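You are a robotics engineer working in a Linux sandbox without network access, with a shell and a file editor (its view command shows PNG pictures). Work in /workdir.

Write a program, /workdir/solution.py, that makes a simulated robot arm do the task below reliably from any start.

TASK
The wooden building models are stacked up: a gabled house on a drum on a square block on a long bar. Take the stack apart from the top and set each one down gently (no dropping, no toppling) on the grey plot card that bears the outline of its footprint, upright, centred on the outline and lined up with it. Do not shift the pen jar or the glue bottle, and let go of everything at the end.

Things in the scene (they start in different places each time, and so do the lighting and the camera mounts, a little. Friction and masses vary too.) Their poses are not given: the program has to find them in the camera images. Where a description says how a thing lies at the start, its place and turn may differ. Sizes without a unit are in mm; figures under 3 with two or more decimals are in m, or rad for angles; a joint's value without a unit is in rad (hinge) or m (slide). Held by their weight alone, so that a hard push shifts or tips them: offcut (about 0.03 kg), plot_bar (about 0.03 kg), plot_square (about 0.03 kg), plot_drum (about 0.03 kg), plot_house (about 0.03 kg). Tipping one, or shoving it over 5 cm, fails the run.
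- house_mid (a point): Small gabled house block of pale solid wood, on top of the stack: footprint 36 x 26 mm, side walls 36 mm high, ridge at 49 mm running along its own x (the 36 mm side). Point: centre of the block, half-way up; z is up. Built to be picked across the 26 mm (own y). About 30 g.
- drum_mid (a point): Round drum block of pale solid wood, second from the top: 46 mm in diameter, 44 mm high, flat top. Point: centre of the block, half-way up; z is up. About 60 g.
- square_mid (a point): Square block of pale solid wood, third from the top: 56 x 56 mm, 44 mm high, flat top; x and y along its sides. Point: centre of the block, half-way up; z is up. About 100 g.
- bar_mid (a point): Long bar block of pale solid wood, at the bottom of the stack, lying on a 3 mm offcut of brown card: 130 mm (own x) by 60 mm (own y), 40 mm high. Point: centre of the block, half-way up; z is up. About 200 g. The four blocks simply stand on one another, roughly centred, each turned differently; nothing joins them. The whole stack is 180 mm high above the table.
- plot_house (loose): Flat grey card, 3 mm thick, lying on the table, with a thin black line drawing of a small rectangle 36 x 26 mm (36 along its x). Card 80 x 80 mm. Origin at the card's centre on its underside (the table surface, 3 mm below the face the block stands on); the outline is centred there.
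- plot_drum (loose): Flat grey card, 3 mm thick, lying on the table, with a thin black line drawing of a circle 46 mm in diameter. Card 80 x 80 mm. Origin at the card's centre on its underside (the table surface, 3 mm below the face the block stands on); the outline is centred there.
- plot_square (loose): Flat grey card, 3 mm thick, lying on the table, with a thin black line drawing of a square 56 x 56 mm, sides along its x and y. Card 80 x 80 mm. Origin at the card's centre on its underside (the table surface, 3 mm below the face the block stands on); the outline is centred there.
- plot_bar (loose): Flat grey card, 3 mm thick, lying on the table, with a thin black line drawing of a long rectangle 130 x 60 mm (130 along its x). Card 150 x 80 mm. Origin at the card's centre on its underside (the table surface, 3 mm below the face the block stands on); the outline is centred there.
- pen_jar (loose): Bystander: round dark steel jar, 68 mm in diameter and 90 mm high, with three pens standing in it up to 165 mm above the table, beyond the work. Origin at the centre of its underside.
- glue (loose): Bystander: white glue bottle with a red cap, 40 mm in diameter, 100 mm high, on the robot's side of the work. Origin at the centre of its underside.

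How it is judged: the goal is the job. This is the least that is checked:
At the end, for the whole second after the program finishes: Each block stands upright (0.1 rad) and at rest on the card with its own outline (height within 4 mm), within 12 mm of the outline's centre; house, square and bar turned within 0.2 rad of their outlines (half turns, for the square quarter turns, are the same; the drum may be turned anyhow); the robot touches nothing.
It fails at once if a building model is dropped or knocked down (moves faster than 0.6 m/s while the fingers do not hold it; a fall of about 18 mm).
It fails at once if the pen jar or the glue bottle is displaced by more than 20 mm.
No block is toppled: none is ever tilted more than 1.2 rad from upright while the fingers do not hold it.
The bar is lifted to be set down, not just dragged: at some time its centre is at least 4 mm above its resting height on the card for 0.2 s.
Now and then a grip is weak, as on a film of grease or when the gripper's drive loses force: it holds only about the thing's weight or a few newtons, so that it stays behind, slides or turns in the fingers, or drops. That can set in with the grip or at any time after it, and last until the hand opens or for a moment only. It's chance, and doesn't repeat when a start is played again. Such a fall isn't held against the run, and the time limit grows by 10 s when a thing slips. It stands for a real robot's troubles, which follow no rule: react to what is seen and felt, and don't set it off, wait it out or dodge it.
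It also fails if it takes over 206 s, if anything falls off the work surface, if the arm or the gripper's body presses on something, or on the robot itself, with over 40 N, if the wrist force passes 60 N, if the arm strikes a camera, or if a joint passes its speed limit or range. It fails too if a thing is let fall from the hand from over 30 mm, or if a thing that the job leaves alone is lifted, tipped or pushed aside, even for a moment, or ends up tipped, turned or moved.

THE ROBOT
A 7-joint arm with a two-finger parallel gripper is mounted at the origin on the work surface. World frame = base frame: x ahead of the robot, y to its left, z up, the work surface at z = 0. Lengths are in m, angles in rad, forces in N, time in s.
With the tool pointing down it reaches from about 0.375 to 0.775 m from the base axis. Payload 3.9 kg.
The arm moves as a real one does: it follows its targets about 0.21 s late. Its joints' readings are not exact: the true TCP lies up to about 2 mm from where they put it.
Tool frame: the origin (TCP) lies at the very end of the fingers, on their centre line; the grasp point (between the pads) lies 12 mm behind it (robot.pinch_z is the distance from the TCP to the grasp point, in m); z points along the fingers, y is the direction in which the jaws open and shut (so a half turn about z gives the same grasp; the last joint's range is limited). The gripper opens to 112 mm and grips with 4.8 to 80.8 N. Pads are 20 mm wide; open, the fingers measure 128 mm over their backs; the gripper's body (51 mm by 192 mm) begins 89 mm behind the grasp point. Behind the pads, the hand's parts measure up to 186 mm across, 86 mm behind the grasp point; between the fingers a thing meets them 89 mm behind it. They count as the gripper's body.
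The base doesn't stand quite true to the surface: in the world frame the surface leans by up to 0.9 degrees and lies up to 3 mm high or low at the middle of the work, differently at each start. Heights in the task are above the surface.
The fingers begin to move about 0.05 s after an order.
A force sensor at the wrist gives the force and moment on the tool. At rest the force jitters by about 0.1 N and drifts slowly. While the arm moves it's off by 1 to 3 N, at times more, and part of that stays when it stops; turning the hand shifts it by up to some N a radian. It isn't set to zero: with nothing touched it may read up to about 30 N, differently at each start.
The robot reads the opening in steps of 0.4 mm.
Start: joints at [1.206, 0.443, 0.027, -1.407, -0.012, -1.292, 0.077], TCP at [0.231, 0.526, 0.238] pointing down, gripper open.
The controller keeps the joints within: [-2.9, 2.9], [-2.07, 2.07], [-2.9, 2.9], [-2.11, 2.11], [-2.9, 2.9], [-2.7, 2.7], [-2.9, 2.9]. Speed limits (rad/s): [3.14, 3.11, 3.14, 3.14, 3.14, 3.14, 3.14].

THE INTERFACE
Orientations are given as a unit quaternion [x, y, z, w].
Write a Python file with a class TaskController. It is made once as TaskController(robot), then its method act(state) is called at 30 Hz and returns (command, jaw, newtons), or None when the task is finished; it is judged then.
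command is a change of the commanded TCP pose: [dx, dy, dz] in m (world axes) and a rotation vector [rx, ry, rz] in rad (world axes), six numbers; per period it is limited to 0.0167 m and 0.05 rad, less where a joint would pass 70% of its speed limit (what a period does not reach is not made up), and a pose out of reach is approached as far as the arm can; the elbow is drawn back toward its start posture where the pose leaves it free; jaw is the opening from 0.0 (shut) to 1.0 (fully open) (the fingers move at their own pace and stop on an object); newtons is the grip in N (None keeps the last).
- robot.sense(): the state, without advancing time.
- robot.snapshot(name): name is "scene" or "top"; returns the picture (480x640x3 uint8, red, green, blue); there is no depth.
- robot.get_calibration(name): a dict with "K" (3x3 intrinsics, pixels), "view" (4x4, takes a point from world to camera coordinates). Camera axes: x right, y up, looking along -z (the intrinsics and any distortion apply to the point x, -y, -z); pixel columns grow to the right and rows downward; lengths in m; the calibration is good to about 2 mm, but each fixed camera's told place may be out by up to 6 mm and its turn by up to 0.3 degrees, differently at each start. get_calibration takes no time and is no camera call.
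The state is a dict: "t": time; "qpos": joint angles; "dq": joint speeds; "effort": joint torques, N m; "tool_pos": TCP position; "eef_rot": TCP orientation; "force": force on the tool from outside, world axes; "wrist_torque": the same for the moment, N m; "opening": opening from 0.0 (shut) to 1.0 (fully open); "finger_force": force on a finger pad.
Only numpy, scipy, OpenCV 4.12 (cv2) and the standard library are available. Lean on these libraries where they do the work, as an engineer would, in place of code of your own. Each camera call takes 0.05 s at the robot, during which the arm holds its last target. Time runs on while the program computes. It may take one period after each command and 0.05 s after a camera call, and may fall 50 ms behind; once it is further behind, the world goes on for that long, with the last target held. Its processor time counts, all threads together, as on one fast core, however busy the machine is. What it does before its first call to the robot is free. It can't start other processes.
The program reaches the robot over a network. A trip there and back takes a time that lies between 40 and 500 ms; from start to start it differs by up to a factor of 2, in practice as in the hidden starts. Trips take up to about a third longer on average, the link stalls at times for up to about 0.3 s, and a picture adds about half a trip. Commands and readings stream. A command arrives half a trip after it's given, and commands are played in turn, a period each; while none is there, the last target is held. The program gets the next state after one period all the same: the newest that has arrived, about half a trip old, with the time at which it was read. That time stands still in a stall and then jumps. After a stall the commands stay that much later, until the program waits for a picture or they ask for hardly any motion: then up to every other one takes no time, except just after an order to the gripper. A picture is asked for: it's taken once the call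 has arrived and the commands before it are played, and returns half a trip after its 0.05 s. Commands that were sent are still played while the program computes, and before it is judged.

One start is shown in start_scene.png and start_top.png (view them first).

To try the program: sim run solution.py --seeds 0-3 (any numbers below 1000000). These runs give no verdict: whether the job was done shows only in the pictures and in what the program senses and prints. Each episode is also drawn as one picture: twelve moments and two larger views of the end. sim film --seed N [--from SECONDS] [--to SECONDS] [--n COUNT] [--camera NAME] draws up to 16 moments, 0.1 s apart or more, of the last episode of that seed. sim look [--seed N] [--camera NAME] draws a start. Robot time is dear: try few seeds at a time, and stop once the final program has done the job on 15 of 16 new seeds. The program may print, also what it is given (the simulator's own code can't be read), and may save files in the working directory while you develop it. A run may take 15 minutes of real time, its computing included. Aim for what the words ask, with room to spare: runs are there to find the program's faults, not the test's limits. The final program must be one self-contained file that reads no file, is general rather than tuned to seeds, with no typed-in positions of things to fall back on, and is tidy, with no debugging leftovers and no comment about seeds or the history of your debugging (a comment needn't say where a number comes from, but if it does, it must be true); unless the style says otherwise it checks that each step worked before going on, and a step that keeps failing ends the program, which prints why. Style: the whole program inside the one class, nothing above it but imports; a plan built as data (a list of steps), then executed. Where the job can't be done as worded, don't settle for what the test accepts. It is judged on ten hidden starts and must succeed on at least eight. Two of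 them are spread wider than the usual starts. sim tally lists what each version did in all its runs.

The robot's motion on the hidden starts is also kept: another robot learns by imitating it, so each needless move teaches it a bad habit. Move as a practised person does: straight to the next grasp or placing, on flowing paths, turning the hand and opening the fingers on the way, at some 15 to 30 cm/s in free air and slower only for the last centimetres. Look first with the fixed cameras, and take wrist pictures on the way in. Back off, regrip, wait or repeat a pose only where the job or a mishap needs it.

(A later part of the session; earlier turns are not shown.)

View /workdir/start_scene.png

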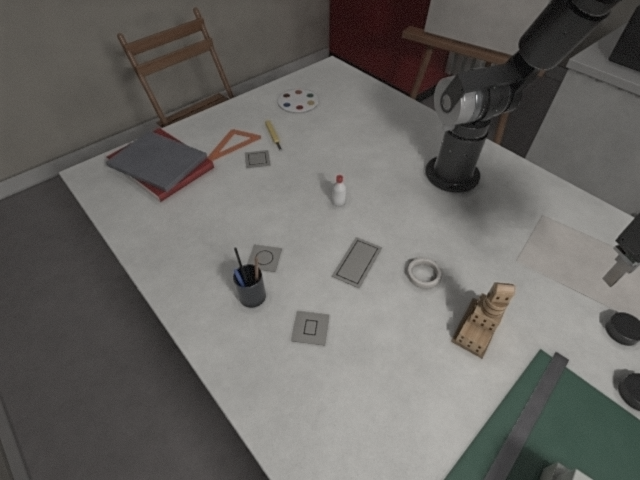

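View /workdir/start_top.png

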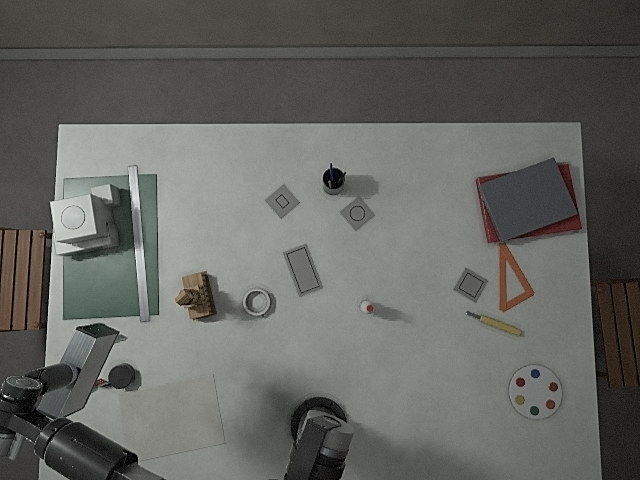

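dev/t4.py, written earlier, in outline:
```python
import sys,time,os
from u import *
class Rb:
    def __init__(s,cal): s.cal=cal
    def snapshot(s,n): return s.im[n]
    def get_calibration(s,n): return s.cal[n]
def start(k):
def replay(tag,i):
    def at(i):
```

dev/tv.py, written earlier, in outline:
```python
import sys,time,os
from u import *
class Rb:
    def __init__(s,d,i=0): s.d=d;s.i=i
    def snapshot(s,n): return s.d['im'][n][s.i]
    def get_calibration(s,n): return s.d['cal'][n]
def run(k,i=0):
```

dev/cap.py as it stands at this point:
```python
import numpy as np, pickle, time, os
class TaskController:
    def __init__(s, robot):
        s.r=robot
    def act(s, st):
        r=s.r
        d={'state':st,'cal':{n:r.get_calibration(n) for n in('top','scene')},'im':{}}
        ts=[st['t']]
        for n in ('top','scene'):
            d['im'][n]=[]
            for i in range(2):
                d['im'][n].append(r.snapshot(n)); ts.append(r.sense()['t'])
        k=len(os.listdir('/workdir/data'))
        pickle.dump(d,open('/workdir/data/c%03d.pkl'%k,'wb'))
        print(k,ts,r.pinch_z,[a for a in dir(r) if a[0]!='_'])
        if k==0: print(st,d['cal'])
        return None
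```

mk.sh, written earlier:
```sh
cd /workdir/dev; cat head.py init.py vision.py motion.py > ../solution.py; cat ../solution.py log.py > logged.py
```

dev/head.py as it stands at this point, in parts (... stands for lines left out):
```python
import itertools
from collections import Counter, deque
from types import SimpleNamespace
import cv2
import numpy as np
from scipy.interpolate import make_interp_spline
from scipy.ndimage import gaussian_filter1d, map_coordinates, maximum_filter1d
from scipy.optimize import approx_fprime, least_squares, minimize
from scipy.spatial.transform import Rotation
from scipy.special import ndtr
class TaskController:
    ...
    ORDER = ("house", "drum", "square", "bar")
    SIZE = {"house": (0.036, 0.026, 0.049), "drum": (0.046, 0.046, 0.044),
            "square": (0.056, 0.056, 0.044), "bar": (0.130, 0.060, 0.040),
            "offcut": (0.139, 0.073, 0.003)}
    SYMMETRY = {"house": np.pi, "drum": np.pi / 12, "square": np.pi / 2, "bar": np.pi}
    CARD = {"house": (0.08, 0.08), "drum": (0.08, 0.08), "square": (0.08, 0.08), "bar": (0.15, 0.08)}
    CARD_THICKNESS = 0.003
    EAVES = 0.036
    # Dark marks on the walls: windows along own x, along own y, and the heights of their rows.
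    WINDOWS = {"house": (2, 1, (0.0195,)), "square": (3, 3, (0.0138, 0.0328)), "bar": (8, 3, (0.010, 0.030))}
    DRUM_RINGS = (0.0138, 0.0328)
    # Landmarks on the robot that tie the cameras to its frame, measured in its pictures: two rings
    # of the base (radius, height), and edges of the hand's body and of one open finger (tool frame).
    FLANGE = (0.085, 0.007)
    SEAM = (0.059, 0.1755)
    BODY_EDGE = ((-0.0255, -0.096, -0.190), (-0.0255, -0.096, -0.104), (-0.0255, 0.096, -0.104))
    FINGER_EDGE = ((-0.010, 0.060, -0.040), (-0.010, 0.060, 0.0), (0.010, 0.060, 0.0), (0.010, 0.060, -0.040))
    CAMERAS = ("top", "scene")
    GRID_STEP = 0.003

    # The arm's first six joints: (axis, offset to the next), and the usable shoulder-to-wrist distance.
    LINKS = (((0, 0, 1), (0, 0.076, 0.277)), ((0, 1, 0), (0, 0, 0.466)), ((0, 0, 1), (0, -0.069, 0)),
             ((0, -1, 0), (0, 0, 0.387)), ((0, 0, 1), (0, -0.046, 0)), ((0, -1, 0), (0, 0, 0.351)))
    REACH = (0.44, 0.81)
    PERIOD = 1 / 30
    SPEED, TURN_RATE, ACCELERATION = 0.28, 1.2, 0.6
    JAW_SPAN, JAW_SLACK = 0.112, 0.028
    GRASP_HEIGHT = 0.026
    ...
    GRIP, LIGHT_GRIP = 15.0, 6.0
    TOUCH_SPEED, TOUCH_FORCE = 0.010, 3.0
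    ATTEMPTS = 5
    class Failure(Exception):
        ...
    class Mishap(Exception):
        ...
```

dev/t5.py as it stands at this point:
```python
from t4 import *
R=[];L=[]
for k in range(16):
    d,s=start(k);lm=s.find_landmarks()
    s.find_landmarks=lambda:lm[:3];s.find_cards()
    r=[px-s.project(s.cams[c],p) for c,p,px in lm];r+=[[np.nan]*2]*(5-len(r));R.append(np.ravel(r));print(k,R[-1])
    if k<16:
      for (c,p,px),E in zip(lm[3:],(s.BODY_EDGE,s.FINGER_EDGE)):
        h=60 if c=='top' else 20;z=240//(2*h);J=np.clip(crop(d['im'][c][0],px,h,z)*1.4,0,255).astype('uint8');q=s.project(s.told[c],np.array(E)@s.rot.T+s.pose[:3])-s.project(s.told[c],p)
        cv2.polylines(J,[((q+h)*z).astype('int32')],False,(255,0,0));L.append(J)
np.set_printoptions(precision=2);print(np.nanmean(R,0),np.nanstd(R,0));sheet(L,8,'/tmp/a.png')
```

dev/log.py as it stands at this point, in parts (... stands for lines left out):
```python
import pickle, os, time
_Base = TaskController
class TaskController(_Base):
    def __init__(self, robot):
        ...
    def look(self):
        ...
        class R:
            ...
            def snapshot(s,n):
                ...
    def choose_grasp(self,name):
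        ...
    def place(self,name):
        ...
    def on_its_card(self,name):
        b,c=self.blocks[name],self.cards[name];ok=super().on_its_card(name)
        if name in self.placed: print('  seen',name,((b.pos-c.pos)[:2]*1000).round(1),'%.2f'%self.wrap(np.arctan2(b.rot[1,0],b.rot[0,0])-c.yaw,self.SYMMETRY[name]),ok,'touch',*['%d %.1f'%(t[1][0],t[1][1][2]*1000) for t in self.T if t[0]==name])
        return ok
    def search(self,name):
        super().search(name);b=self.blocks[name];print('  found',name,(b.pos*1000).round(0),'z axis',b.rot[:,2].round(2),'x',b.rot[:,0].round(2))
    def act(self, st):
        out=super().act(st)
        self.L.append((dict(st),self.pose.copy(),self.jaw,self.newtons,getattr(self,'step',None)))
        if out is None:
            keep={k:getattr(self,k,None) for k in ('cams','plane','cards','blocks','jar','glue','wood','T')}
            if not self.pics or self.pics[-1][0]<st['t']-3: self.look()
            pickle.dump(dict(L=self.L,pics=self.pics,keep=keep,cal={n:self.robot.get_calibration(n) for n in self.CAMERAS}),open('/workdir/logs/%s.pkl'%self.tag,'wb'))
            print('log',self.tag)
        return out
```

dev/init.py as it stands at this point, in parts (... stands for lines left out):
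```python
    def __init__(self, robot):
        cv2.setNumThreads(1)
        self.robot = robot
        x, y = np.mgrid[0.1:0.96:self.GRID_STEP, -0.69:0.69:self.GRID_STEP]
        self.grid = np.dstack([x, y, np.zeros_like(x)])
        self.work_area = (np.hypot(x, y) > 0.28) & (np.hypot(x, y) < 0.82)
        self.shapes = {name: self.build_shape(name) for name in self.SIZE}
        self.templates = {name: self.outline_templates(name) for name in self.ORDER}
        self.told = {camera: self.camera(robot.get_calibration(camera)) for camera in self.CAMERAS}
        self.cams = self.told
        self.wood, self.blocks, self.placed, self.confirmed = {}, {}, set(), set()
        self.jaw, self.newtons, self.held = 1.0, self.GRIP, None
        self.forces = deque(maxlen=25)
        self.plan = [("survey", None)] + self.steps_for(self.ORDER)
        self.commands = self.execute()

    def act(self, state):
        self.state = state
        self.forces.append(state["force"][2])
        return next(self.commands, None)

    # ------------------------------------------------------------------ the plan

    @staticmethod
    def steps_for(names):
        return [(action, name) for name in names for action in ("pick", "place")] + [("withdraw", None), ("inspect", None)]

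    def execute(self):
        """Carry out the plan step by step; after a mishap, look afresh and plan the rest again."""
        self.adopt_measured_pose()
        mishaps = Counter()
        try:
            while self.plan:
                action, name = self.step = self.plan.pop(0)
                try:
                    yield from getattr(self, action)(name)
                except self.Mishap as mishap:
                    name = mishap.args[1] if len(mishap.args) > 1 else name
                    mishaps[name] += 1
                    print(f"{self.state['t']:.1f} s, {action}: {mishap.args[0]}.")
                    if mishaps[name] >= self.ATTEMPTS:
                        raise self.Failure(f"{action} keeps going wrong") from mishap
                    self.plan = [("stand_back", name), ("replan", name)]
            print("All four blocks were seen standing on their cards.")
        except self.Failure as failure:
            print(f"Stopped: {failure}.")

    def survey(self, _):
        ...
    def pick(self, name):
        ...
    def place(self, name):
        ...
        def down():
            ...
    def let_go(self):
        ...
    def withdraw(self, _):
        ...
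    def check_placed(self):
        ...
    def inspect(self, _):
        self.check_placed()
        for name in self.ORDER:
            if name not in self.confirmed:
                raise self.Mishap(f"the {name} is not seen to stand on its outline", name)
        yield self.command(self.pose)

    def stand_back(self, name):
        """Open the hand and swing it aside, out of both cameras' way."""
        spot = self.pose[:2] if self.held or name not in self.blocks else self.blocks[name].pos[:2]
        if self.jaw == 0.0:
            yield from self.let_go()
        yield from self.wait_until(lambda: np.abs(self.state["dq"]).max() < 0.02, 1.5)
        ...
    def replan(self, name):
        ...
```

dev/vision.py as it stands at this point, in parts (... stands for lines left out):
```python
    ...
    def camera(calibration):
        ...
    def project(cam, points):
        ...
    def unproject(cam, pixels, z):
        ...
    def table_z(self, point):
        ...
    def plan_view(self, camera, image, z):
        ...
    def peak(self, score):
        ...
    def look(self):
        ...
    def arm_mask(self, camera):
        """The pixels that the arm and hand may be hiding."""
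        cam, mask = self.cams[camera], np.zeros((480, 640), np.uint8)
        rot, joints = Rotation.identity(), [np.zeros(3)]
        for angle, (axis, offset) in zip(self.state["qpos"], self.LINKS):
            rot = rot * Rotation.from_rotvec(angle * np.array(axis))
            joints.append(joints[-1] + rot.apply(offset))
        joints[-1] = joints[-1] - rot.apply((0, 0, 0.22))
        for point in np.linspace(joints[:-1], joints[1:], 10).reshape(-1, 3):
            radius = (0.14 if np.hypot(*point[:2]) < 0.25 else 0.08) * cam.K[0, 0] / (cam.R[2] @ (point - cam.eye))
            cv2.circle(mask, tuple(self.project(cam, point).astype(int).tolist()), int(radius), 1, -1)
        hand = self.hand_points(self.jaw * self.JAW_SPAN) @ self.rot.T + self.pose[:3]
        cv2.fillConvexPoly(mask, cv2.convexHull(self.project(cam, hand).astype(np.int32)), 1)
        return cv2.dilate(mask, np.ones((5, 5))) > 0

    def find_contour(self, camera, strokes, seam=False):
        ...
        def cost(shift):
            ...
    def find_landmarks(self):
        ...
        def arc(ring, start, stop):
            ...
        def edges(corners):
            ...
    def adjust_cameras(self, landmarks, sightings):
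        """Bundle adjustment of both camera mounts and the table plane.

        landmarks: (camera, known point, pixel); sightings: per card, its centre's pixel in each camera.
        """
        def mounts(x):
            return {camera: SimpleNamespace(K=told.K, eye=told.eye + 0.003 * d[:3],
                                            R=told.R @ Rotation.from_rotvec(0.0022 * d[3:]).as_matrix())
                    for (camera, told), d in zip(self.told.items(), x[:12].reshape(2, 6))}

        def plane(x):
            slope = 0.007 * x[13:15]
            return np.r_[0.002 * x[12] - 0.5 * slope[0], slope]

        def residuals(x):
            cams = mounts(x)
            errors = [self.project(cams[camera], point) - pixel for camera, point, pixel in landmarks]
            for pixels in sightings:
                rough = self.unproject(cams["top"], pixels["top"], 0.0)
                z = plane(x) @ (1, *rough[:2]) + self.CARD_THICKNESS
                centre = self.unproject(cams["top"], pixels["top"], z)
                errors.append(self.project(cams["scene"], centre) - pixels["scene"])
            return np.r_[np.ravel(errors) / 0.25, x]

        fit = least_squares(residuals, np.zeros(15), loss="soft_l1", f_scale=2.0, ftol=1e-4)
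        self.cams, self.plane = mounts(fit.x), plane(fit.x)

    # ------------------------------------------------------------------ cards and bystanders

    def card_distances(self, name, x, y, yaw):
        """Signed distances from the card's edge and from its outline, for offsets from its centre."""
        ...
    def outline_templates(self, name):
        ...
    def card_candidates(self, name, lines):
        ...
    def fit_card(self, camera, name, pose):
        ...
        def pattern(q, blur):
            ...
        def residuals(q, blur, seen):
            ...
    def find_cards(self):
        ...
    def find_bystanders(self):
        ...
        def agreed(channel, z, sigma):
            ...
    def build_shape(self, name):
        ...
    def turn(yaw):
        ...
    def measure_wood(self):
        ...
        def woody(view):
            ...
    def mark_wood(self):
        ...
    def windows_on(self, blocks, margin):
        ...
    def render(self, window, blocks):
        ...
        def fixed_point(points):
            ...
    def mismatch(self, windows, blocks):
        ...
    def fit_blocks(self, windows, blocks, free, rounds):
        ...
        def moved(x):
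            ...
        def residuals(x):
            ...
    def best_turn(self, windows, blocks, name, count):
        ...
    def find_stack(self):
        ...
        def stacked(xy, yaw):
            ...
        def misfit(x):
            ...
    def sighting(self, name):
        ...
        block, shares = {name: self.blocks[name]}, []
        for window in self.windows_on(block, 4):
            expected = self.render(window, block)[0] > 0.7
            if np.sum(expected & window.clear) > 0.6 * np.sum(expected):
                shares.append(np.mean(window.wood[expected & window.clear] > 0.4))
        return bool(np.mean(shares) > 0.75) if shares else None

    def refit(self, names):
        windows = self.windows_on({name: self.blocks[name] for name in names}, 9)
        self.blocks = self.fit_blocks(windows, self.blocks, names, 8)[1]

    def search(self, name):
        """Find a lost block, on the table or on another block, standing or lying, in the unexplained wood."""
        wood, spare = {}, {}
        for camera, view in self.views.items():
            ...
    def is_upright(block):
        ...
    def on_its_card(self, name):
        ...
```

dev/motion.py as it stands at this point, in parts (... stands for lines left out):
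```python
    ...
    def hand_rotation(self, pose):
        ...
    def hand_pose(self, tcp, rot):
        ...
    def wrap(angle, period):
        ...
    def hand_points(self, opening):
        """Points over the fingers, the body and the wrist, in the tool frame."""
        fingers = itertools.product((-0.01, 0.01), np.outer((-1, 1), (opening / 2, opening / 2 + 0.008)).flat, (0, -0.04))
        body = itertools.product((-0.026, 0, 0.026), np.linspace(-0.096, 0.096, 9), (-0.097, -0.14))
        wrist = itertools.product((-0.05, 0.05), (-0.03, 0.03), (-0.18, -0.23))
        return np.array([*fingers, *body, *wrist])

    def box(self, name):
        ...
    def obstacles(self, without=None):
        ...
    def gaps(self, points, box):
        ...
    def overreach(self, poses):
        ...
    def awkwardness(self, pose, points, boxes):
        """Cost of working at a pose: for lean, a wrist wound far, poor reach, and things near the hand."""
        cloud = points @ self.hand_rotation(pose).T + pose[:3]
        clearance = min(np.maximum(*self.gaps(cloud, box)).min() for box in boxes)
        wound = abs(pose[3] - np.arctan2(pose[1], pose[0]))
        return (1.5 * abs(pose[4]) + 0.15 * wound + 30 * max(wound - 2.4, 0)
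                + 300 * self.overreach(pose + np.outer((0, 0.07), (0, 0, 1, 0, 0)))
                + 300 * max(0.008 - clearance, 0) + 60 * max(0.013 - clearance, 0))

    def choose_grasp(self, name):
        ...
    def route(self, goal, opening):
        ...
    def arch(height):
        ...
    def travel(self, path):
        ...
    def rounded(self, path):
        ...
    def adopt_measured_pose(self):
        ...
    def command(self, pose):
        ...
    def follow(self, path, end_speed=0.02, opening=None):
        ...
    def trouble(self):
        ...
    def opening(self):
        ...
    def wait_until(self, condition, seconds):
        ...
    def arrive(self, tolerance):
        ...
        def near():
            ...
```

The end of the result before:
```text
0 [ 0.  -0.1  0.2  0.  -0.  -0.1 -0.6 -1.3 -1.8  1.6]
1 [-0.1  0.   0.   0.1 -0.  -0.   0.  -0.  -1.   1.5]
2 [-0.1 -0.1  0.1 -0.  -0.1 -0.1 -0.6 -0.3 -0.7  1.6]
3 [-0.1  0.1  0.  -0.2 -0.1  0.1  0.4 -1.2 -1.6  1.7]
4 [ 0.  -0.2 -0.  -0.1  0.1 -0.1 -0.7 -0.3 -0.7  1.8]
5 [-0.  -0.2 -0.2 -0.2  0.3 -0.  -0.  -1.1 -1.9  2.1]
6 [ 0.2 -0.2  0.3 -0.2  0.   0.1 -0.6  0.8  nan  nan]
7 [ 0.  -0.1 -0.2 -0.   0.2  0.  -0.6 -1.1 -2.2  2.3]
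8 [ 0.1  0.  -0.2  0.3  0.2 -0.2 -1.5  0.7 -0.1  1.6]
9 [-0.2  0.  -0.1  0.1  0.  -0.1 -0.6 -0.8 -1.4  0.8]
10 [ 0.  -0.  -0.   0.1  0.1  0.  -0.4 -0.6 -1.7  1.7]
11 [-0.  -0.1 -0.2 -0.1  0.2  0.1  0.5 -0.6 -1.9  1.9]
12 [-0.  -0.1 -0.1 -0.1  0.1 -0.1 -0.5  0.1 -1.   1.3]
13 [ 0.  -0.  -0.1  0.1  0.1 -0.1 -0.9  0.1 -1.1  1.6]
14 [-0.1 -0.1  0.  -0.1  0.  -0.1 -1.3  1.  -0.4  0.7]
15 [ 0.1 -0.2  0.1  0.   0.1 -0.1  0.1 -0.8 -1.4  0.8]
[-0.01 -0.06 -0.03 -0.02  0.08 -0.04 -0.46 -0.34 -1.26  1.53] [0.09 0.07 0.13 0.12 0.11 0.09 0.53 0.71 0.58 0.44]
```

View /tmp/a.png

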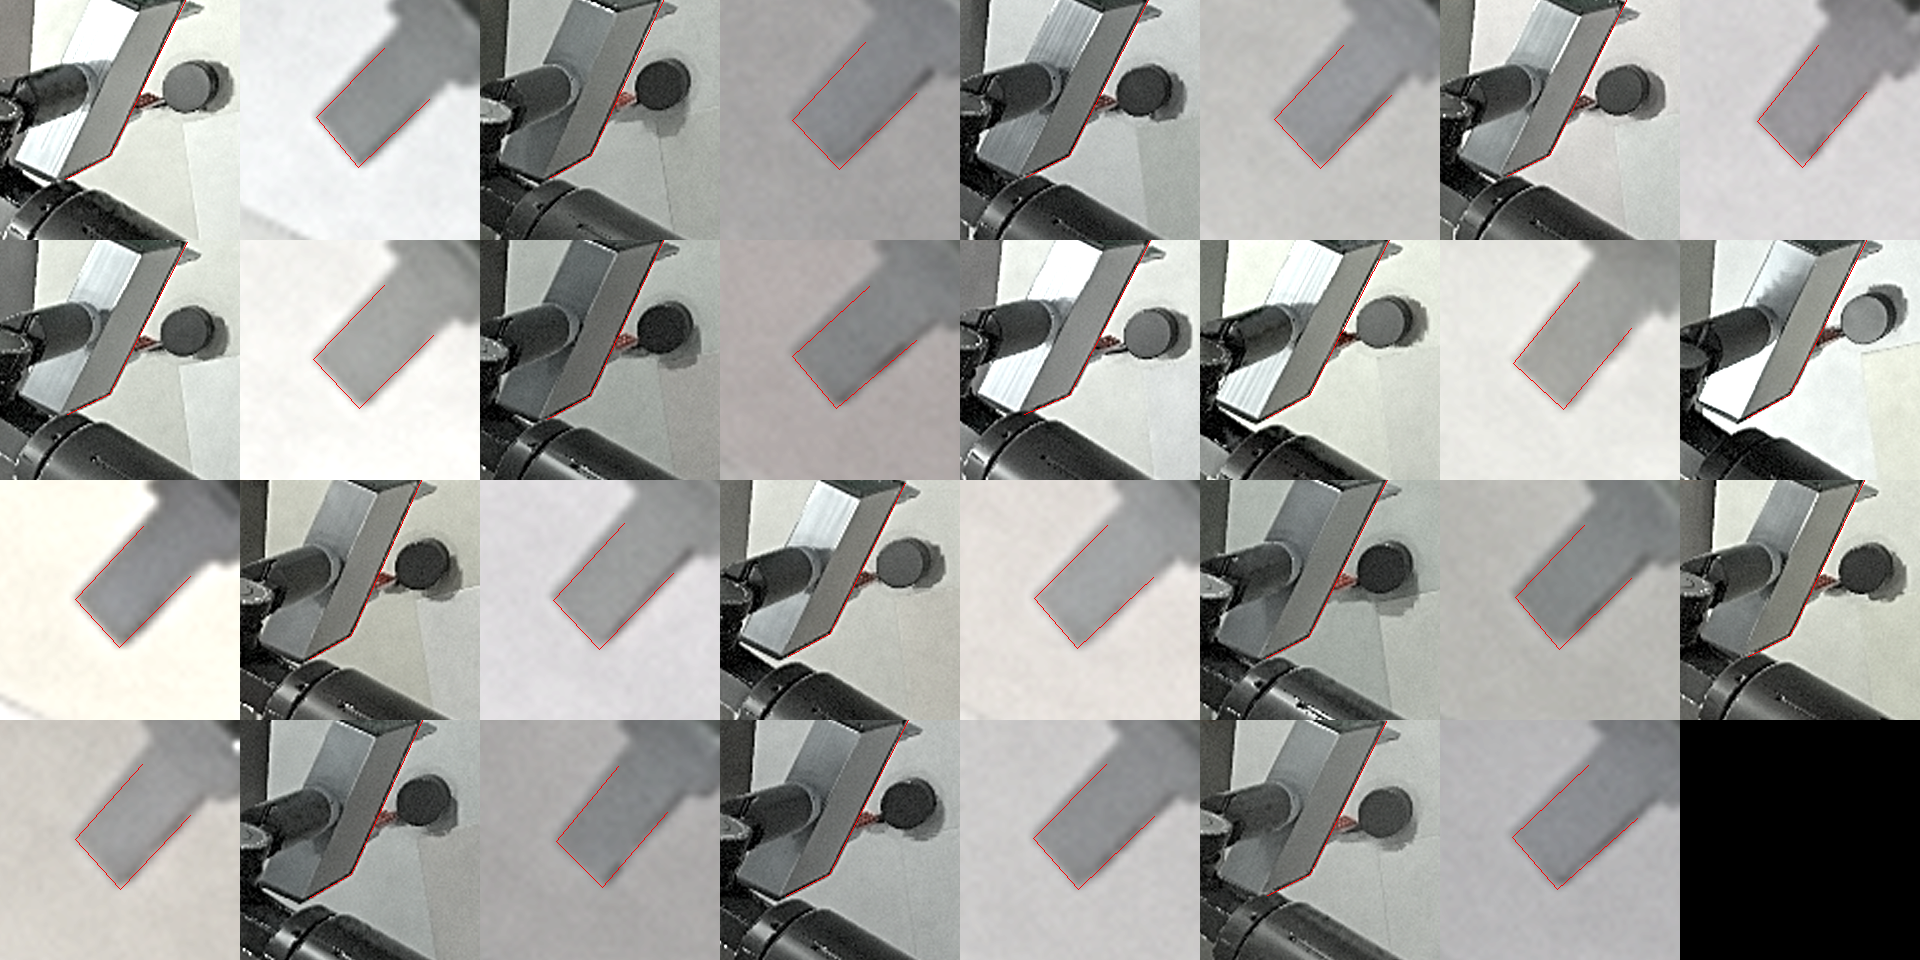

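```bash
cd /workdir/dev; cat > t6.py <<'E'
from t4 import *
d,s=start(0)
for c,E,m in (('top',s.BODY_EDGE,(-.46,-.34)),('scene',s.FINGER_EDGE,(-1.26,1.53))):
    p=np.mean(E,0);f=lambda x:s.project(s.told[c],(p+x/1000)@s.rot.T+s.pose[:3]);J=approx_fprime(np.zeros(3),f,.1);print(J.round(2).tolist(),np.linalg.pinv(J)@m,np.linalg.solve(J[:,1:],m))
E
python3 t6.py
```

```text
[[-0.4, 0.21, 0.24], [-0.19, -0.43, -0.1]] [ 1.1  0.4 -0.3] [ 1.6 -3.2]
[[0.36, -0.43, -0.29], [0.42, 0.13, 0.29]] [1.2 2.2 2.6] [-1.   5.8]
```

```bash
cd /workdir/dev; python3 - <<'E'
t=open('head.py').read()
t=t.replace("((-0.0255, -0.096, -0.190), (-0.0255, -0.096, -0.104), (-0.0255, 0.096, -0.104))","((-0.0244, -0.0956, -0.190), (-0.0244, -0.0956, -0.1043), (-0.0244, 0.096, -0.1043))")
t=t.replace("((-0.010, 0.060, -0.040), (-0.010, 0.060, 0.0), (0.010, 0.060, 0.0), (0.010, 0.060, -0.040))","((-0.009, 0.0622, -0.037), (-0.009, 0.0622, 0.0026), (0.011, 0.0622, 0.0026), (0.011, 0.0622, -0.037))")
open('head.py','w').write(t)
E
sh mk.sh; cat > t7.py <<'E'
from t4 import *
orig=TaskController.find_landmarks
files=[f for f in sorted(glob.glob('../old/*')+glob.glob('../logs/*')) if '4426' not in f and '5224' not in f]
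A={}
for f in files:
  for mode in (3,5):
    TaskController.find_landmarks=lambda s:orig(s)[:mode]
    D,s=replay(f.split('_')[1][:-4],0);st=dict(s.blocks);out=[];res={}
    T={t[0]:t for t in D['keep']['T']}
    for i in range(1,len(D['pics'])//2):
        p=D['pics'][2*i];s.robot.im={'top':p[2],'scene':D['pics'][2*i+1][2]};s.state,s.pose,s.jaw=p[3:6];s.rot=s.hand_rotation(s.pose);s.look();s.blocks=dict(p[6])
        for n in T:
            if n in s.blocks and np.linalg.norm((s.blocks[n].pos-s.cards[n].pos)[:2])<.02 and n not in res:
                b=s.blocks[n];s.blocks[n]=SimpleNamespace(pos=np.r_[b.pos[:2],s.cards[n].pos[2]+s.SIZE[n][2]/2],rot=b.rot)
                if s.sighting(n): s.refit([n]);res[n]=s.blocks[n].pos
    for n in res:
        _,touch,pick,place=T[n];Hp,Hq=s.hand_rotation(pick),s.hand_rotation(place)
        pred=place[:3]+Hq@Hp.T@(st[n].pos-pick[:3])
        e=(res[n]-pred)@s.turn(place[3]);e[1]=((res[n]-place[:3])@s.turn(place[3]))[1];e[2]=pred[2]+touch[1][2]-res[n][2]
        out.append(e*1000);A.setdefault(mode,[]).append(e*1000)
    print(f[-10:],mode,*out)
for m in A: print(m,np.sqrt(np.mean(np.square(A[m]),0)),np.abs(A[m]).max(0))
E
python3 t7.py
```

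```text
9_9947.pkl 3 [ 0.3  0.1 -6.9] [ 0.  -0.4  1.6] [-0.3 -0.8 -0.2] [-0.2 -2.1 -0.1]
9_9947.pkl 5 [-0.2 -0.4 -5.8] [ 0.1 -0.9  2.1] [-0.1 -0.3  0.6] [ 1.1 -1.2  1.2]
9_9949.pkl 3 [-2.9 -0.4 -1.2] [-0.8 -1.5  0.6] [-0.4 -1.5  1.6] [-1.2 -1.2 -0.4]
9_9949.pkl 5 [-2.5 -0.8 -1.2] [-0.8 -2.6  0.5] [ 0.2 -2.3  1.6] [-2.4 -2.1 -0.4]
9_9950.pkl 3 [-8.8 -3.9  1.4] [-5.  -3.8  0.4] [-3.8 -3.5  0.7]
9_9950.pkl 5 [-8.2 -3.2  0.9] [-2.8 -3.2  0.1] [-2.2 -2.4  0.6]
9_9952.pkl 3 [ 0.   1.1 -1.2] [1.1 0.6 0. ] [ 0.7  0.2 -0.6] [ 3.1 -0.1  6. ]
9_9952.pkl 5 [-0.5  0.4 -1.4] [ 0.2 -0.1 -0.3] [-0.7 -0.8 -0.7] [ 1.  -0.3  5.4]
_11277.pkl 3 [ 0.9 -1.7  0.5] [-0.1 -1.3  1.4] [0.2 0.3 1.6] [-0.3 -0.9  3.9]
_11277.pkl 5 [ 1.2 -1.   1.4] [-1.  -1.2  1.6] [-1.  -0.1  1.3] [-0.3 -1.1  3.1]
_11633.pkl 3 [-0.7  0.  -0.8] [-0.9  3.   1.9] [ 2.1 -1.2  0.9] [-1.5 -3.5  0.5]
_11633.pkl 5 [ 0.4  0.1 -0.7] [-3.   2.6  1.8] [ 1.5 -0.8  0.9] [-1.2 -3.1  0.5]
_11907.pkl 3 [ 0.3 -0.  -0.7] [ 0.8 -0.4 -0.3] [ 1.2 -0.5 -1.9] [2.3 0.4 0.9]
_11907.pkl 5 [ 0.8 -0.7 -0.4] [ 0.  -0.6  0.4] [ 0.6 -0.6 -1.3] [2.7 0.2 1.1]
_12456.pkl 3 [ 2.4 -0.5 -2.7] [ 0.2 -3.2  1.5] [-2.7 -0.8  1.9] [ 0.3 -0.4  1.7]
_12456.pkl 5 [ 1.3  0.  -3.5] [ 0.8 -2.5  2.4] [-2.3 -0.5  2.4] [-0.2  0.2  1.4]
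8_5909.pkl 3 [ 1.2  0.5 -2.7] [1.3 0.1 0.3] [ 0.1 -0.3  0.3] [2.7 0.8 0.3]
8_5909.pkl 5 [ 1.6  0.1 -2.8] [ 2.4 -0.4 -0. ] [ 0.7 -0.3  0.3] [3.3 0.2 0.1]
8_5910.pkl 3 [-3.  -0.8 -2.4] [0.5 0.2 1.6] [-0.8 -1.6 -0.4] [ 0.5  0.6 -0.4]
8_5910.pkl 5 [-4.  -1.2 -2.6] [ 0.2 -0.   1.7] [-0.3 -2.9 -0.6] [ 1.4  0.6 -0.4]
8_5913.pkl 3 [ 0.5 -0.6 -4. ] [ 1.7 -1.3 -1.4] [-0.5 -0.2 -0.2] [ 0.7  0.9 -1.7]
8_5913.pkl 5 [ 0.2  0.  -4.4] [ 0.3 -0.5 -1.6] [-0.2  0.5 -0.3] [-0.2  1.8 -2.2]
8_5914.pkl 3 [-0.4 -3.5 -1.5] [ 1.2 -1.3  0.5] [ 2.6 -1.2 -1.4] [-0.2 -0.1 -1. ]
8_5914.pkl 5 [ 0.5 -3.5 -1.5] [ 1.2 -1.9  0.5] [ 2.6 -1.8 -1.4] [ 1.1 -0.3 -1. ]
3 [2.1 1.6 2. ] [8.8 3.9 6.9]
5 [1.9 1.5 1.9] [8.2 3.5 5.8]
```

```bash
cd /workdir/dev; cat > t8.py <<'E'
from t4 import *
import tv
tv.TaskController=TaskController
L=[]
for tag,i in (('9950',1),('5910',1),('9949',1)):
    D,s=replay(tag,0);print([(t[0],t[2].round(3).tolist(),t[3].round(3).tolist()) for t in D['keep']['T']][0])
    for n in s.CAMERAS: L.append(tv.draw(s,s.robot.im[n],n,s.blocks,s.blocks['drum'].pos+[0,0,.02],30,8))
    D,s=replay(tag,i);s.refit(['house'])
    for n in s.CAMERAS: L.append(tv.draw(s,s.robot.im[n],n,{'house':s.blocks['house']},s.cards['house'].pos,24,10))
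sheet(L,4,'/tmp/a.png')
E
python3 t8.py
```

View /tmp/a.png

```text
('house', [0.328, 0.329, 0.145, 0.951, 0.0], [0.454, -0.472, 0.017, 0.408, 0.0])
('house', [0.449, -0.09, 0.145, 1.145, 0.0], [0.549, 0.279, 0.018, 2.479, 0.0])
('house', [0.528, 0.044, 0.145, 1.257, 0.209], [0.356, -0.237, 0.013, 1.351, 0.209])
```

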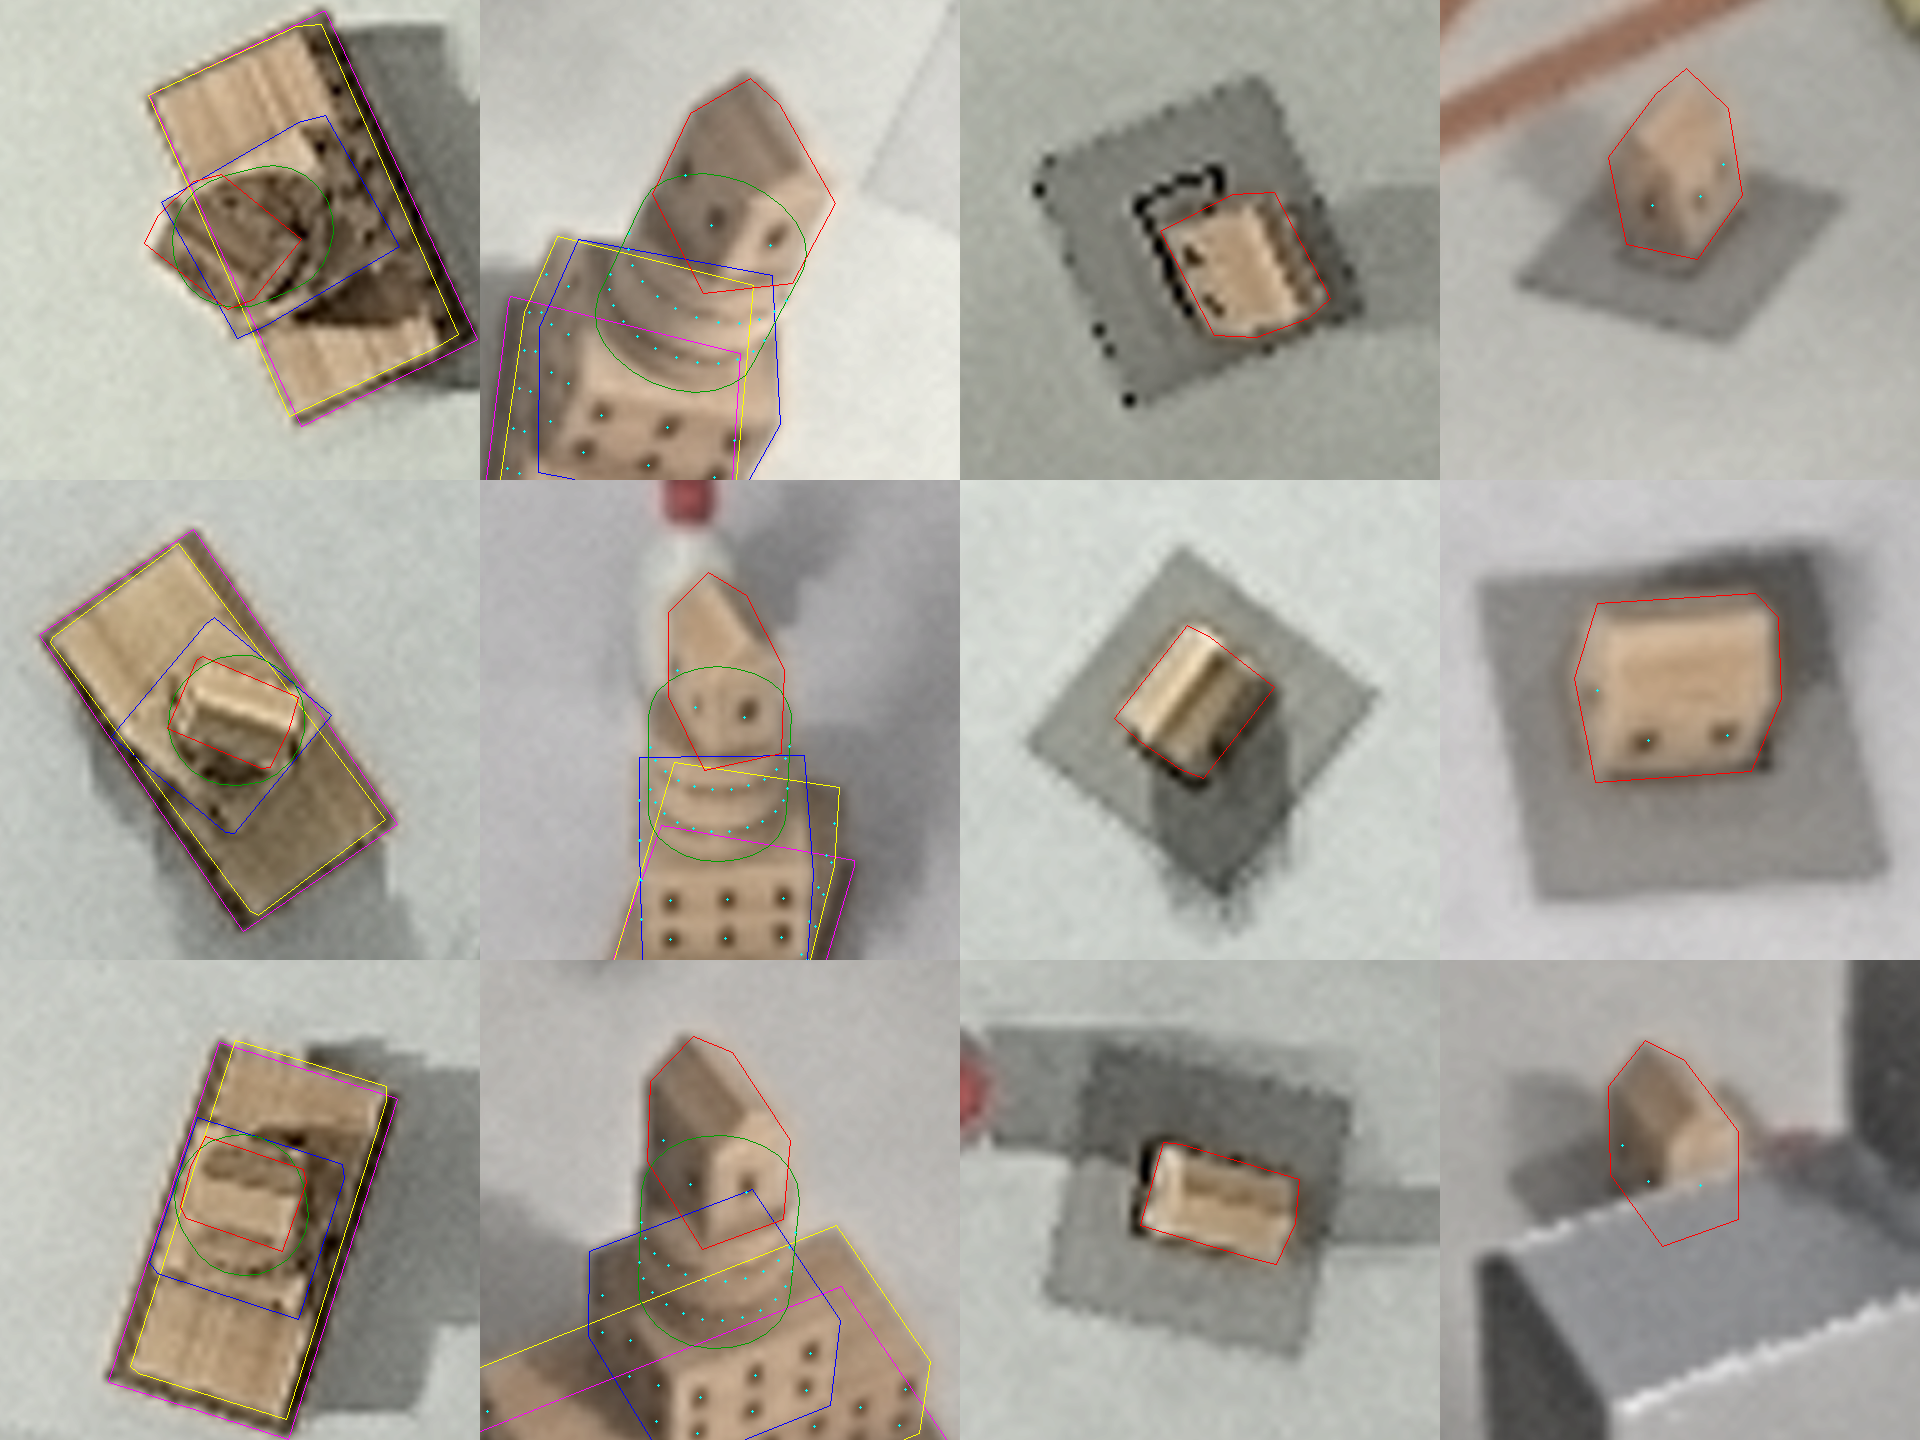

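```bash
cd /workdir/dev; cat > t9.py <<'E'
from t4 import *
import tv
D,s=replay('9950',4)
print({n:(b.pos*1000) for n,b in s.blocks.items()})
bt=s.best_turn
def w(*a):
    r=bt(*a);b=r[1][a[2]];print('  ',a[3],round(r[0],1),round(np.sum(s.mismatch(a[0],s.blocks)**2)/2,1),b.pos*1000,b.rot[2]);return r
s.best_turn=w
for n in s.ORDER: print(n,s.sighting(n))
del s.blocks['bar']
try: s.search('bar')
except Exception as e: print(e)
sheet([np.where(s.views[n].hidden[...,None],s.robot.im[n]//2+np.uint8([0,0,90]),s.robot.im[n]) for n in s.CAMERAS],2,'/tmp/a.png')
E
python3 t9.py
```

View /tmp/a.png

```text
{'offcut': array([323.9, 332.6,   0.8]), 'bar': array([325.4, 330.5,  22.3]), 'square': array([560.9, 246.1,  24.1]), 'drum': array([ 553.7, -261.2,   24.1]), 'house': array([ 446.7, -479.6,   26.7])}
house True
drum True
square True
bar True
   6 347.5 163.6 [275.3 302.9  20.3] [0. 0. 1.]
   6 346.4 163.6 [277.7 305.6  22.3] [0. 0. 1.]
   6 578.6 22.5 [562.8 221.2  66.1] [0. 0. 1.]
   6 569.5 18.0 [ 564.5 -243.1   66.1] [0. 0. 1.]
   6 802.7 443.5 [ 436.1 -498.2   71.2] [0. 0. 1.]
   10 319.8 163.6 [285.  307.4  22.3] [0. 0. 1.]
   10 381.5 163.6 [284.9 306.5  67.3] [-1.  0.  0.]
   10 334.6 163.6 [281.6 306.4  32.3] [0. 1. 0.]
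the bar is not to be seen
```

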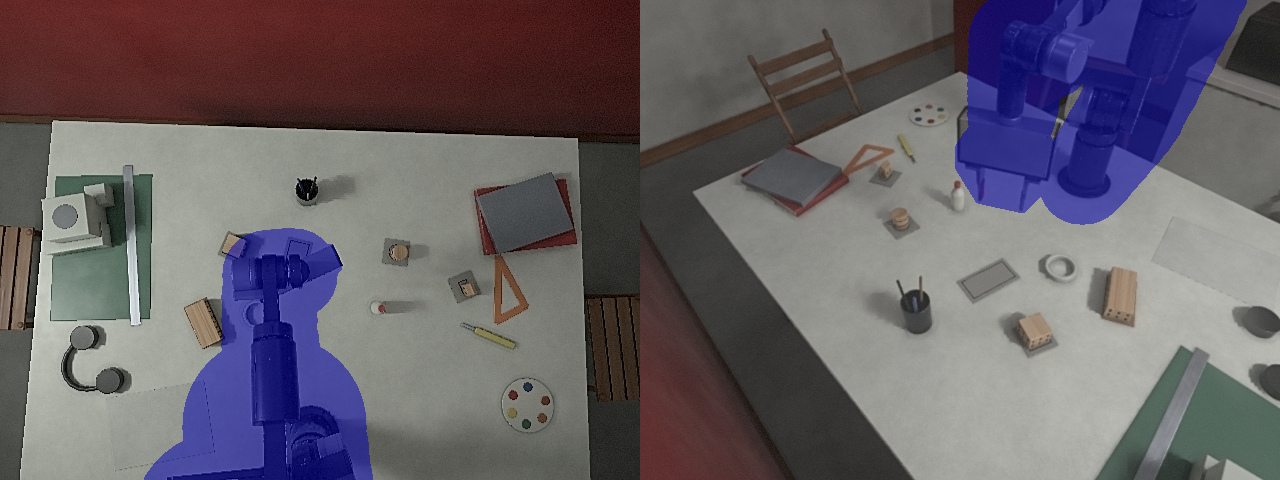

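```bash
cd /workdir/dev; python3 - <<'E'
t=open('vision.py').read()
a=t.index("    def search");b=t.index("    @staticmethod\n    def is_upright")
t=t[:a]+'''    def likely_spots(self, name):
        """On the table and on each known block, where unexplained wood shows most: (xy, level)."""
        spare = {}
        for camera, view in self.views.items():
            whole = SimpleNamespace(cam=self.cams[camera], origin=np.zeros(2), wood=view.wood)
            spare[camera] = np.maximum(view.wood - self.render(whole, self.blocks)[0], 0)
        supports = [(None, np.abs(np.linalg.norm(self.grid, axis=2) - 0.55) < 0.35)]
        supports += [(box[-1], self.gaps(self.grid, box)[0] <= 0) for box in map(self.box, self.blocks)]
        for level, area in supports:
            z = (level or 0.0) + self.SIZE[name][2] / 2
            score = 0.1 + sum(self.plan_view(camera, spare[camera], z) for camera in self.CAMERAS)
            for camera, view in self.views.items():
                score *= np.maximum(self.plan_view(camera, view.wood, z), 0.2)
            xy = self.peak(cv2.GaussianBlur(score, (0, 0), 0.3 * self.SIZE[name][0] / self.GRID_STEP) * area)
            yield xy, level or self.table_z(xy) + self.CARD_THICKNESS / 2

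    def search(self, name, last):
        """Find a lost block, standing or lying, where it was last known or anywhere else; gives whether it was."""
        def resting(xy, level, rot):
            pos = np.r_[xy, level + np.abs(rot[2]) @ self.SIZE[name] / 2]
            return {**self.blocks, name: SimpleNamespace(pos=pos, rot=rot)}

        spots = [(last.pos[:2], last.pos[2] - np.abs(last.rot[2]) @ self.SIZE[name] / 2), *self.likely_spots(name)]
        options = []
        for xy, level in spots:
            blocks = resting(xy, level, last.rot)
            windows = self.windows_on({name: blocks[name]}, 25 if name == "bar" else 14)
            cost, blocks = self.best_turn(windows, blocks, name, 6 if name == "bar" else 2)
            gain = np.sum(self.mismatch(windows, self.blocks) ** 2) / 2 - cost
            options.append((gain, blocks[name].pos[:2], level, windows))
        gain, xy, level, windows = max(options, key=lambda option: option[0])
        sides = Rotation.from_rotvec(np.pi / 2 * np.array([(0, 0, 0), (0, 1, 0), (1, 0, 0)])).as_matrix()
        fits = [self.best_turn(windows, resting(xy, level, rot), name, 10) for rot in sides[:3 if name in ("house", "bar") else 2]]
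        fits = [self.fit_blocks(windows, blocks, [name], 8) for _, blocks in fits]
        self.blocks = min(fits, key=lambda fit: fit[0])[1]
        return gain > 8 and self.sighting(name)

'''+t[b:]
t=t.replace("(0.14 if np.hypot","(0.11 if np.hypot")
t=t.replace('''        fit = least_squares(residuals, np.zeros(15), loss="soft_l1", f_scale=2.0, ftol=1e-4)
        self.cams, self.plane = mounts(fit.x), plane(fit.x)''','''        x = np.zeros(15)
        for loss in ("soft_l1", "cauchy"):
            x = least_squares(residuals, x, loss=loss, f_scale=3.0, ftol=1e-4).x
        self.cams, self.plane = mounts(x), plane(x)''')
open('vision.py','w').write(t)

t=open('motion.py').read()
t=t.replace("(-0.097, -0.14))","(-0.097, -0.145, -0.195))").replace("(-0.03, 0.03), (-0.18, -0.23))","(-0.03, 0.03), (-0.23,))").replace("np.outer((0, 0.07), (0, 0, 1, 0, 0))","np.outer((0, 0.08), self.UP)")
open('motion.py','w').write(t)
t=open('head.py').read()
t=t.replace("    PERIOD =","    UP = np.array([0, 0, 1, 0, 0])\n    PERIOD =")
open('head.py','w').write(t)

t=open('init.py').read()
a=t.index("    @staticmethod\n    def steps_for")
t=t[:a]+'''    @staticmethod
    def steps_for(names):
        moves = [(action, name) for name in names for action in ("reach", "grip", "carry", "set_down")]
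        return moves + [("withdraw", name) for name in names[-1:]] + [("inspect", name) for name in TaskController.ORDER]

    def execute(self):
        """Carry out the plan step by step; after a mishap, look afresh and plan the rest again."""
        self.adopt_measured_pose()
        mishaps = Counter()
        try:
            while self.plan:
                action, name = self.plan.pop(0)
                try:
                    yield from getattr(self, action)(name) or ()
                except self.Mishap as mishap:
                    print(f"{self.state['t']:.1f} s, {action}: {mishap}.")
                    mishaps[name] += 1
                    if mishaps[name] >= self.ATTEMPTS:
                        raise self.Failure(f"it keeps going wrong with the {name}") from mishap
                    self.plan = [("stand_back", name), ("replan", name)]
            print("All four blocks were seen standing on their outlines.")
        except self.Failure as failure:
            print(f"Stopped: {failure}.")

    def survey(self, _):
        self.look()
        self.find_cards()
        self.find_bystanders()
        self.find_stack()

    def reach(self, name):
        self.grasp = self.choose_grasp(name)
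        opening = self.grasp.width + self.JAW_SLACK
        yield from self.follow(self.route(self.grasp.pick, opening), opening=opening)
        yield from self.arrive(0.010)

    def grip(self, name):
        """Close on the block, afresh if the hold is feeble; earlier placings are checked while the fingers move."""
        for attempt in range(self.ATTEMPTS):
            self.jaw, self.newtons = 0.0, self.GRIP
            # The servos go on creeping after a descent and would press the gripped block onto its support.
            yield self.command(self.grasp.pick + 0.0012 * self.UP)
            if attempt == 0 and self.placed - self.confirmed:
                self.check_placed()
            yield from self.wait_until(lambda: self.opening() < self.grasp.width + 0.002, 1.5)
            firm = yield from self.wait_until(lambda: self.state["finger_force"] > 0.7 * self.GRIP, 0.4)
            if abs(self.opening() - self.grasp.width) > 0.004:
                raise self.Mishap(f"the fingers did not close squarely on the {name}")
            if firm:
                self.held = name
                return
            print(f"{self.state['t']:.1f} s, grip: the hold on the {name} is feeble.")
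            yield from self.let_go()
        raise self.Failure("the gripper stays weak")

    def carry(self, _):
        path = self.route(self.grasp.place + 0.005 * self.UP, self.grasp.width)
        yield from self.follow(path, end_speed=self.TOUCH_SPEED)

    def set_down(self, name):
        """Creep down until the card is felt. A slippery hold may hide the touch, so the cameras have the last word."""
        level, free = self.grasp.place[2], np.median(self.forces)
        self.newtons = self.LIGHT_GRIP

        def stop():
            pressing = self.state["force"][2] - free > self.TOUCH_FORCE
            return (pressing and self.state["tool_pos"][2] < level + 0.008) or self.trouble()

        while not stop() and self.pose[2] > level - 0.008:
            yield self.command(self.pose - self.TOUCH_SPEED * self.PERIOD * self.UP)
        yield from self.wait_until(stop, 0.6)
        if self.trouble():
            raise self.Mishap(self.trouble())
        yield from self.let_go()
        self.blocks[name] = self.grasp.result
        self.placed.add(name)

    def let_go(self):
        wider = max(self.opening(), self.grasp.width) + 0.002
        self.jaw, self.held = min(wider + self.JAW_SLACK - 0.002, self.JAW_SPAN) / self.JAW_SPAN, None
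        if not (yield from self.wait_until(lambda: self.opening() > wider, 2.0)):
            raise self.Failure("the fingers do not open")

    def withdraw(self, _):
        yield from self.follow(np.linspace(self.pose, self.pose + 0.10 * self.UP, 50), end_speed=0.05)
        yield from self.arrive(0.03)
        self.check_placed()

    def check_placed(self):
        """Confirm those of the blocks set down that can be seen to stand right."""
        self.look()
        for name in sorted(self.placed):
            seen = self.sighting(name)
            if seen is False:
                self.confirmed.discard(name)
            if seen is not None and name not in self.confirmed:
                self.refit(name)
                if self.sighting(name) and self.on_its_card(name):
                    self.confirmed.add(name)

    def inspect(self, name):
        if name not in self.confirmed:
            raise self.Mishap(f"the {name} is not seen to stand on its outline")

    def stand_back(self, name):
        """Open the hand and swing it aside, so that both cameras see where the trouble was."""
        spot = self.pose if self.held or self.unseen else self.blocks[name].pos
        if self.jaw == 0.0:
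            yield from self.let_go()
        yield from self.wait_until(lambda: np.abs(self.state["dq"]).max() < 0.05, 1.5)
        if np.linalg.norm(self.state["tool_pos"] - self.pose[:3]) > 0.015:
            self.adopt_measured_pose()
        azimuth = np.arctan2(spot[1], spot[0]) - 0.7
        if azimuth < -1.4:
            azimuth += 2.1 if self.unseen else 1.4
        lookout = np.array([0.47 * np.cos(azimuth), 0.47 * np.sin(azimuth), 0.23, azimuth, 0.0])
        lookout[3] += np.clip(self.pose[3] - azimuth, -2.0, 2.0)
        yield from self.follow(self.route(lookout, self.jaw * self.JAW_SPAN), end_speed=0.05)
        yield from self.arrive(0.03)

    def replan(self, name):
        """Find the troubled block and any other that has gone from its place, then plan what is left to do."""
        self.look()
        known = self.blocks
        lost = [other for other in self.ORDER[::-1] if other == name or self.sighting(other) is False]
        self.blocks = {other: block for other, block in known.items() if other not in lost}
        self.unseen = [other for other in lost if not self.search(other, known[other])]
        if self.unseen:
            self.blocks = known
            raise self.Mishap(f"the {self.unseen[0]} is not to be seen")
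        self.confirmed -= set(lost)
        for other in self.ORDER[::-1]:
            if other not in self.confirmed and self.sighting(other):
                self.refit(other)
        self.placed = {other for other in self.ORDER if self.on_its_card(other)}
        self.confirmed |= {other for other in self.placed if self.sighting(other)}
        left = sorted(set(self.ORDER) - self.placed, key=lambda other: (other not in lost, -self.blocks[other].pos[2]))
        self.plan = self.steps_for(left)

'''
t=t.replace("    @staticmethod\n    def steps_for(names)","    def steps_for(self, names)").replace("TaskController.ORDER","self.ORDER")
t=t.replace("self.wood, self.blocks, self.placed, self.confirmed = {}, {}, set(), set()","self.wood, self.blocks, self.unseen = {}, {}, []\n        self.placed, self.confirmed = set(), set()")
open('init.py','w').write(t)
t=open('vision.py').read()
t=t.replace('''    def refit(self, names):
        windows = self.windows_on({name: self.blocks[name] for name in names}, 9)
        self.blocks = self.fit_blocks(windows, self.blocks, names, 8)[1]''','''    def refit(self, name):
        self.blocks = self.fit_blocks(self.windows_on({name: self.blocks[name]}, 9), self.blocks, [name], 8)[1]''')
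open('vision.py','w').write(t)
E
cat > log.py <<'E'


import pickle, os, time
_Base = TaskController
class TaskController(_Base):
    def __init__(self, robot):
        self.L=[];self.pics=[];self.T=[];self.tag='%d_%d'%(time.time()%1e6,os.getpid());self.step=None
        super().__init__(robot)
        for a in ('reach','grip','carry','set_down','withdraw','stand_back'):
            def w(name,a=a,f=getattr(self,a)):
                self.step=(a,name);return f(name)
            setattr(self,a,w)
    def look(self):
        r=self.robot;me=self
        class R:
            pinch_z=r.pinch_z
            def snapshot(s,n):
                im=r.snapshot(n);me.pics.append((me.state['t'],n,im,dict(me.state),me.pose.copy(),me.jaw,dict(me.blocks)));return im
        self.robot=R();super().look();self.robot=r
    def choose_grasp(self,name):
        g=super().choose_grasp(name)
        if g.cost>3 or abs(g.pick[4])>.01: print(name,'cost %.1f'%g.cost,g.pick.round(2),g.place.round(2))
        return g
    def let_go(self):
        if self.step[0]=='set_down': self.T.append((self.step[1],(self.state['force'][2]-np.median(self.forces)>2.5,self.state['tool_pos']-self.grasp.place[:3]),self.grasp.pick,self.grasp.place))
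        return super().let_go()
    def on_its_card(self,name):
        b,c=self.blocks[name],self.cards[name];ok=super().on_its_card(name)
        if name in self.placed and name not in self.confirmed: print('  seen',name,((b.pos-c.pos)[:2]*1000).round(1),'%.2f'%self.wrap(np.arctan2(b.rot[1,0],b.rot[0,0])-c.yaw,self.SYMMETRY[name]),ok,'touch',*['%d %.1f'%(t[1][0],t[1][1][2]*1000) for t in self.T if t[0]==name])
        return ok
    def search(self,name,last):
        ok=super().search(name,last);b=self.blocks[name];print('  found',ok,name,(b.pos*1000).round(0),'z axis',b.rot[:,2].round(2),'x',b.rot[:,0].round(2));return ok
    def act(self, st):
        out=super().act(st)
        self.L.append((dict(st),self.pose.copy(),self.jaw,self.newtons,self.step))
        if out is None:
            keep={k:getattr(self,k,None) for k in ('cams','plane','cards','blocks','jar','glue','wood','T')}
            pickle.dump(dict(L=self.L,pics=self.pics,keep=keep,cal={n:self.robot.get_calibration(n) for n in self.CAMERAS}),open('/workdir/logs/%s.pkl'%self.tag,'wb'))
            print('log',self.tag)
        return out
E
sh mk.sh; cat > t9.py <<'E'
from t4 import *
for tag,i,n in (('9950',4,'bar'),('9950',5,'bar'),('9950',4,'house'),('9950',4,'drum'),('9950',5,'square'),('11633',3,'square')):
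  D,s=replay(tag,i);b0=D['pics'][8][6] if tag=='9950' else s.blocks;s.blocks=dict(b0);last=s.blocks.pop(n);B=dict(s.blocks)
  for fake in (0,1):
    s.blocks=dict(B);t=time.time()
    ok=s.search(n,SimpleNamespace(pos=last.pos+[.0,fake*.15,0],rot=last.rot));b=s.blocks[n];print(n,ok,(b.pos-last.pos)*1000,(b.rot.T@last.rot)[[0,2],[0,2]].round(3).tolist(),round(time.time()-t,1))
E
python3 t9.py
sed -i 's/range(2)/range(1)/; s/k=len(os.listdir(.*$/k=int(time.time()*1000)%10**9*100+os.getpid()%100/; s/data\/c%03d/data2\/c%d/' cap.py; mkdir -p ../data2; cd ..; sim run dev/cap.py --seeds 100-139 | tail -1; i=16; for f in data2/*; do mv $f data/c0$i.pkl; i=$((i+1)); done; rmdir data2; ls data | wc -l
```

```text
bar True [-0.7 -0.8  0. ] [1.0, 1.0] 5.5
bar False [ 115.7 -930.8   -1.7] [0.997, 1.0] 5.9
bar True [-1.6 -1.   0. ] [1.0, 1.0] 5.8
bar False [ 130.3 -808.4   58.9] [0.778, 0.0] 4.9
house True [1.  1.5 0. ] [0.999, 1.0] 2.2
house True [ 0.8  0.3 -1.6] [0.998, 1.0] 2.3
drum True [-0.7 -0.4 -1.7] [0.964, 1.0] 1.7
drum True [-0.7 -0.4 -1.7] [0.964, 1.0] 1.4
square True [-1.7  0.3 -2. ] [1.0, 1.0] 2.4
square True [-1.7  0.3 -2. ] [1.0, 1.0] 3.2
square True [-0.8 -1.4  0. ] [-0.004, 1.0] 3.2
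square True [-0.7 -2.2  0. ] [-0.003, 1.0] 3.2
40 run
56
```

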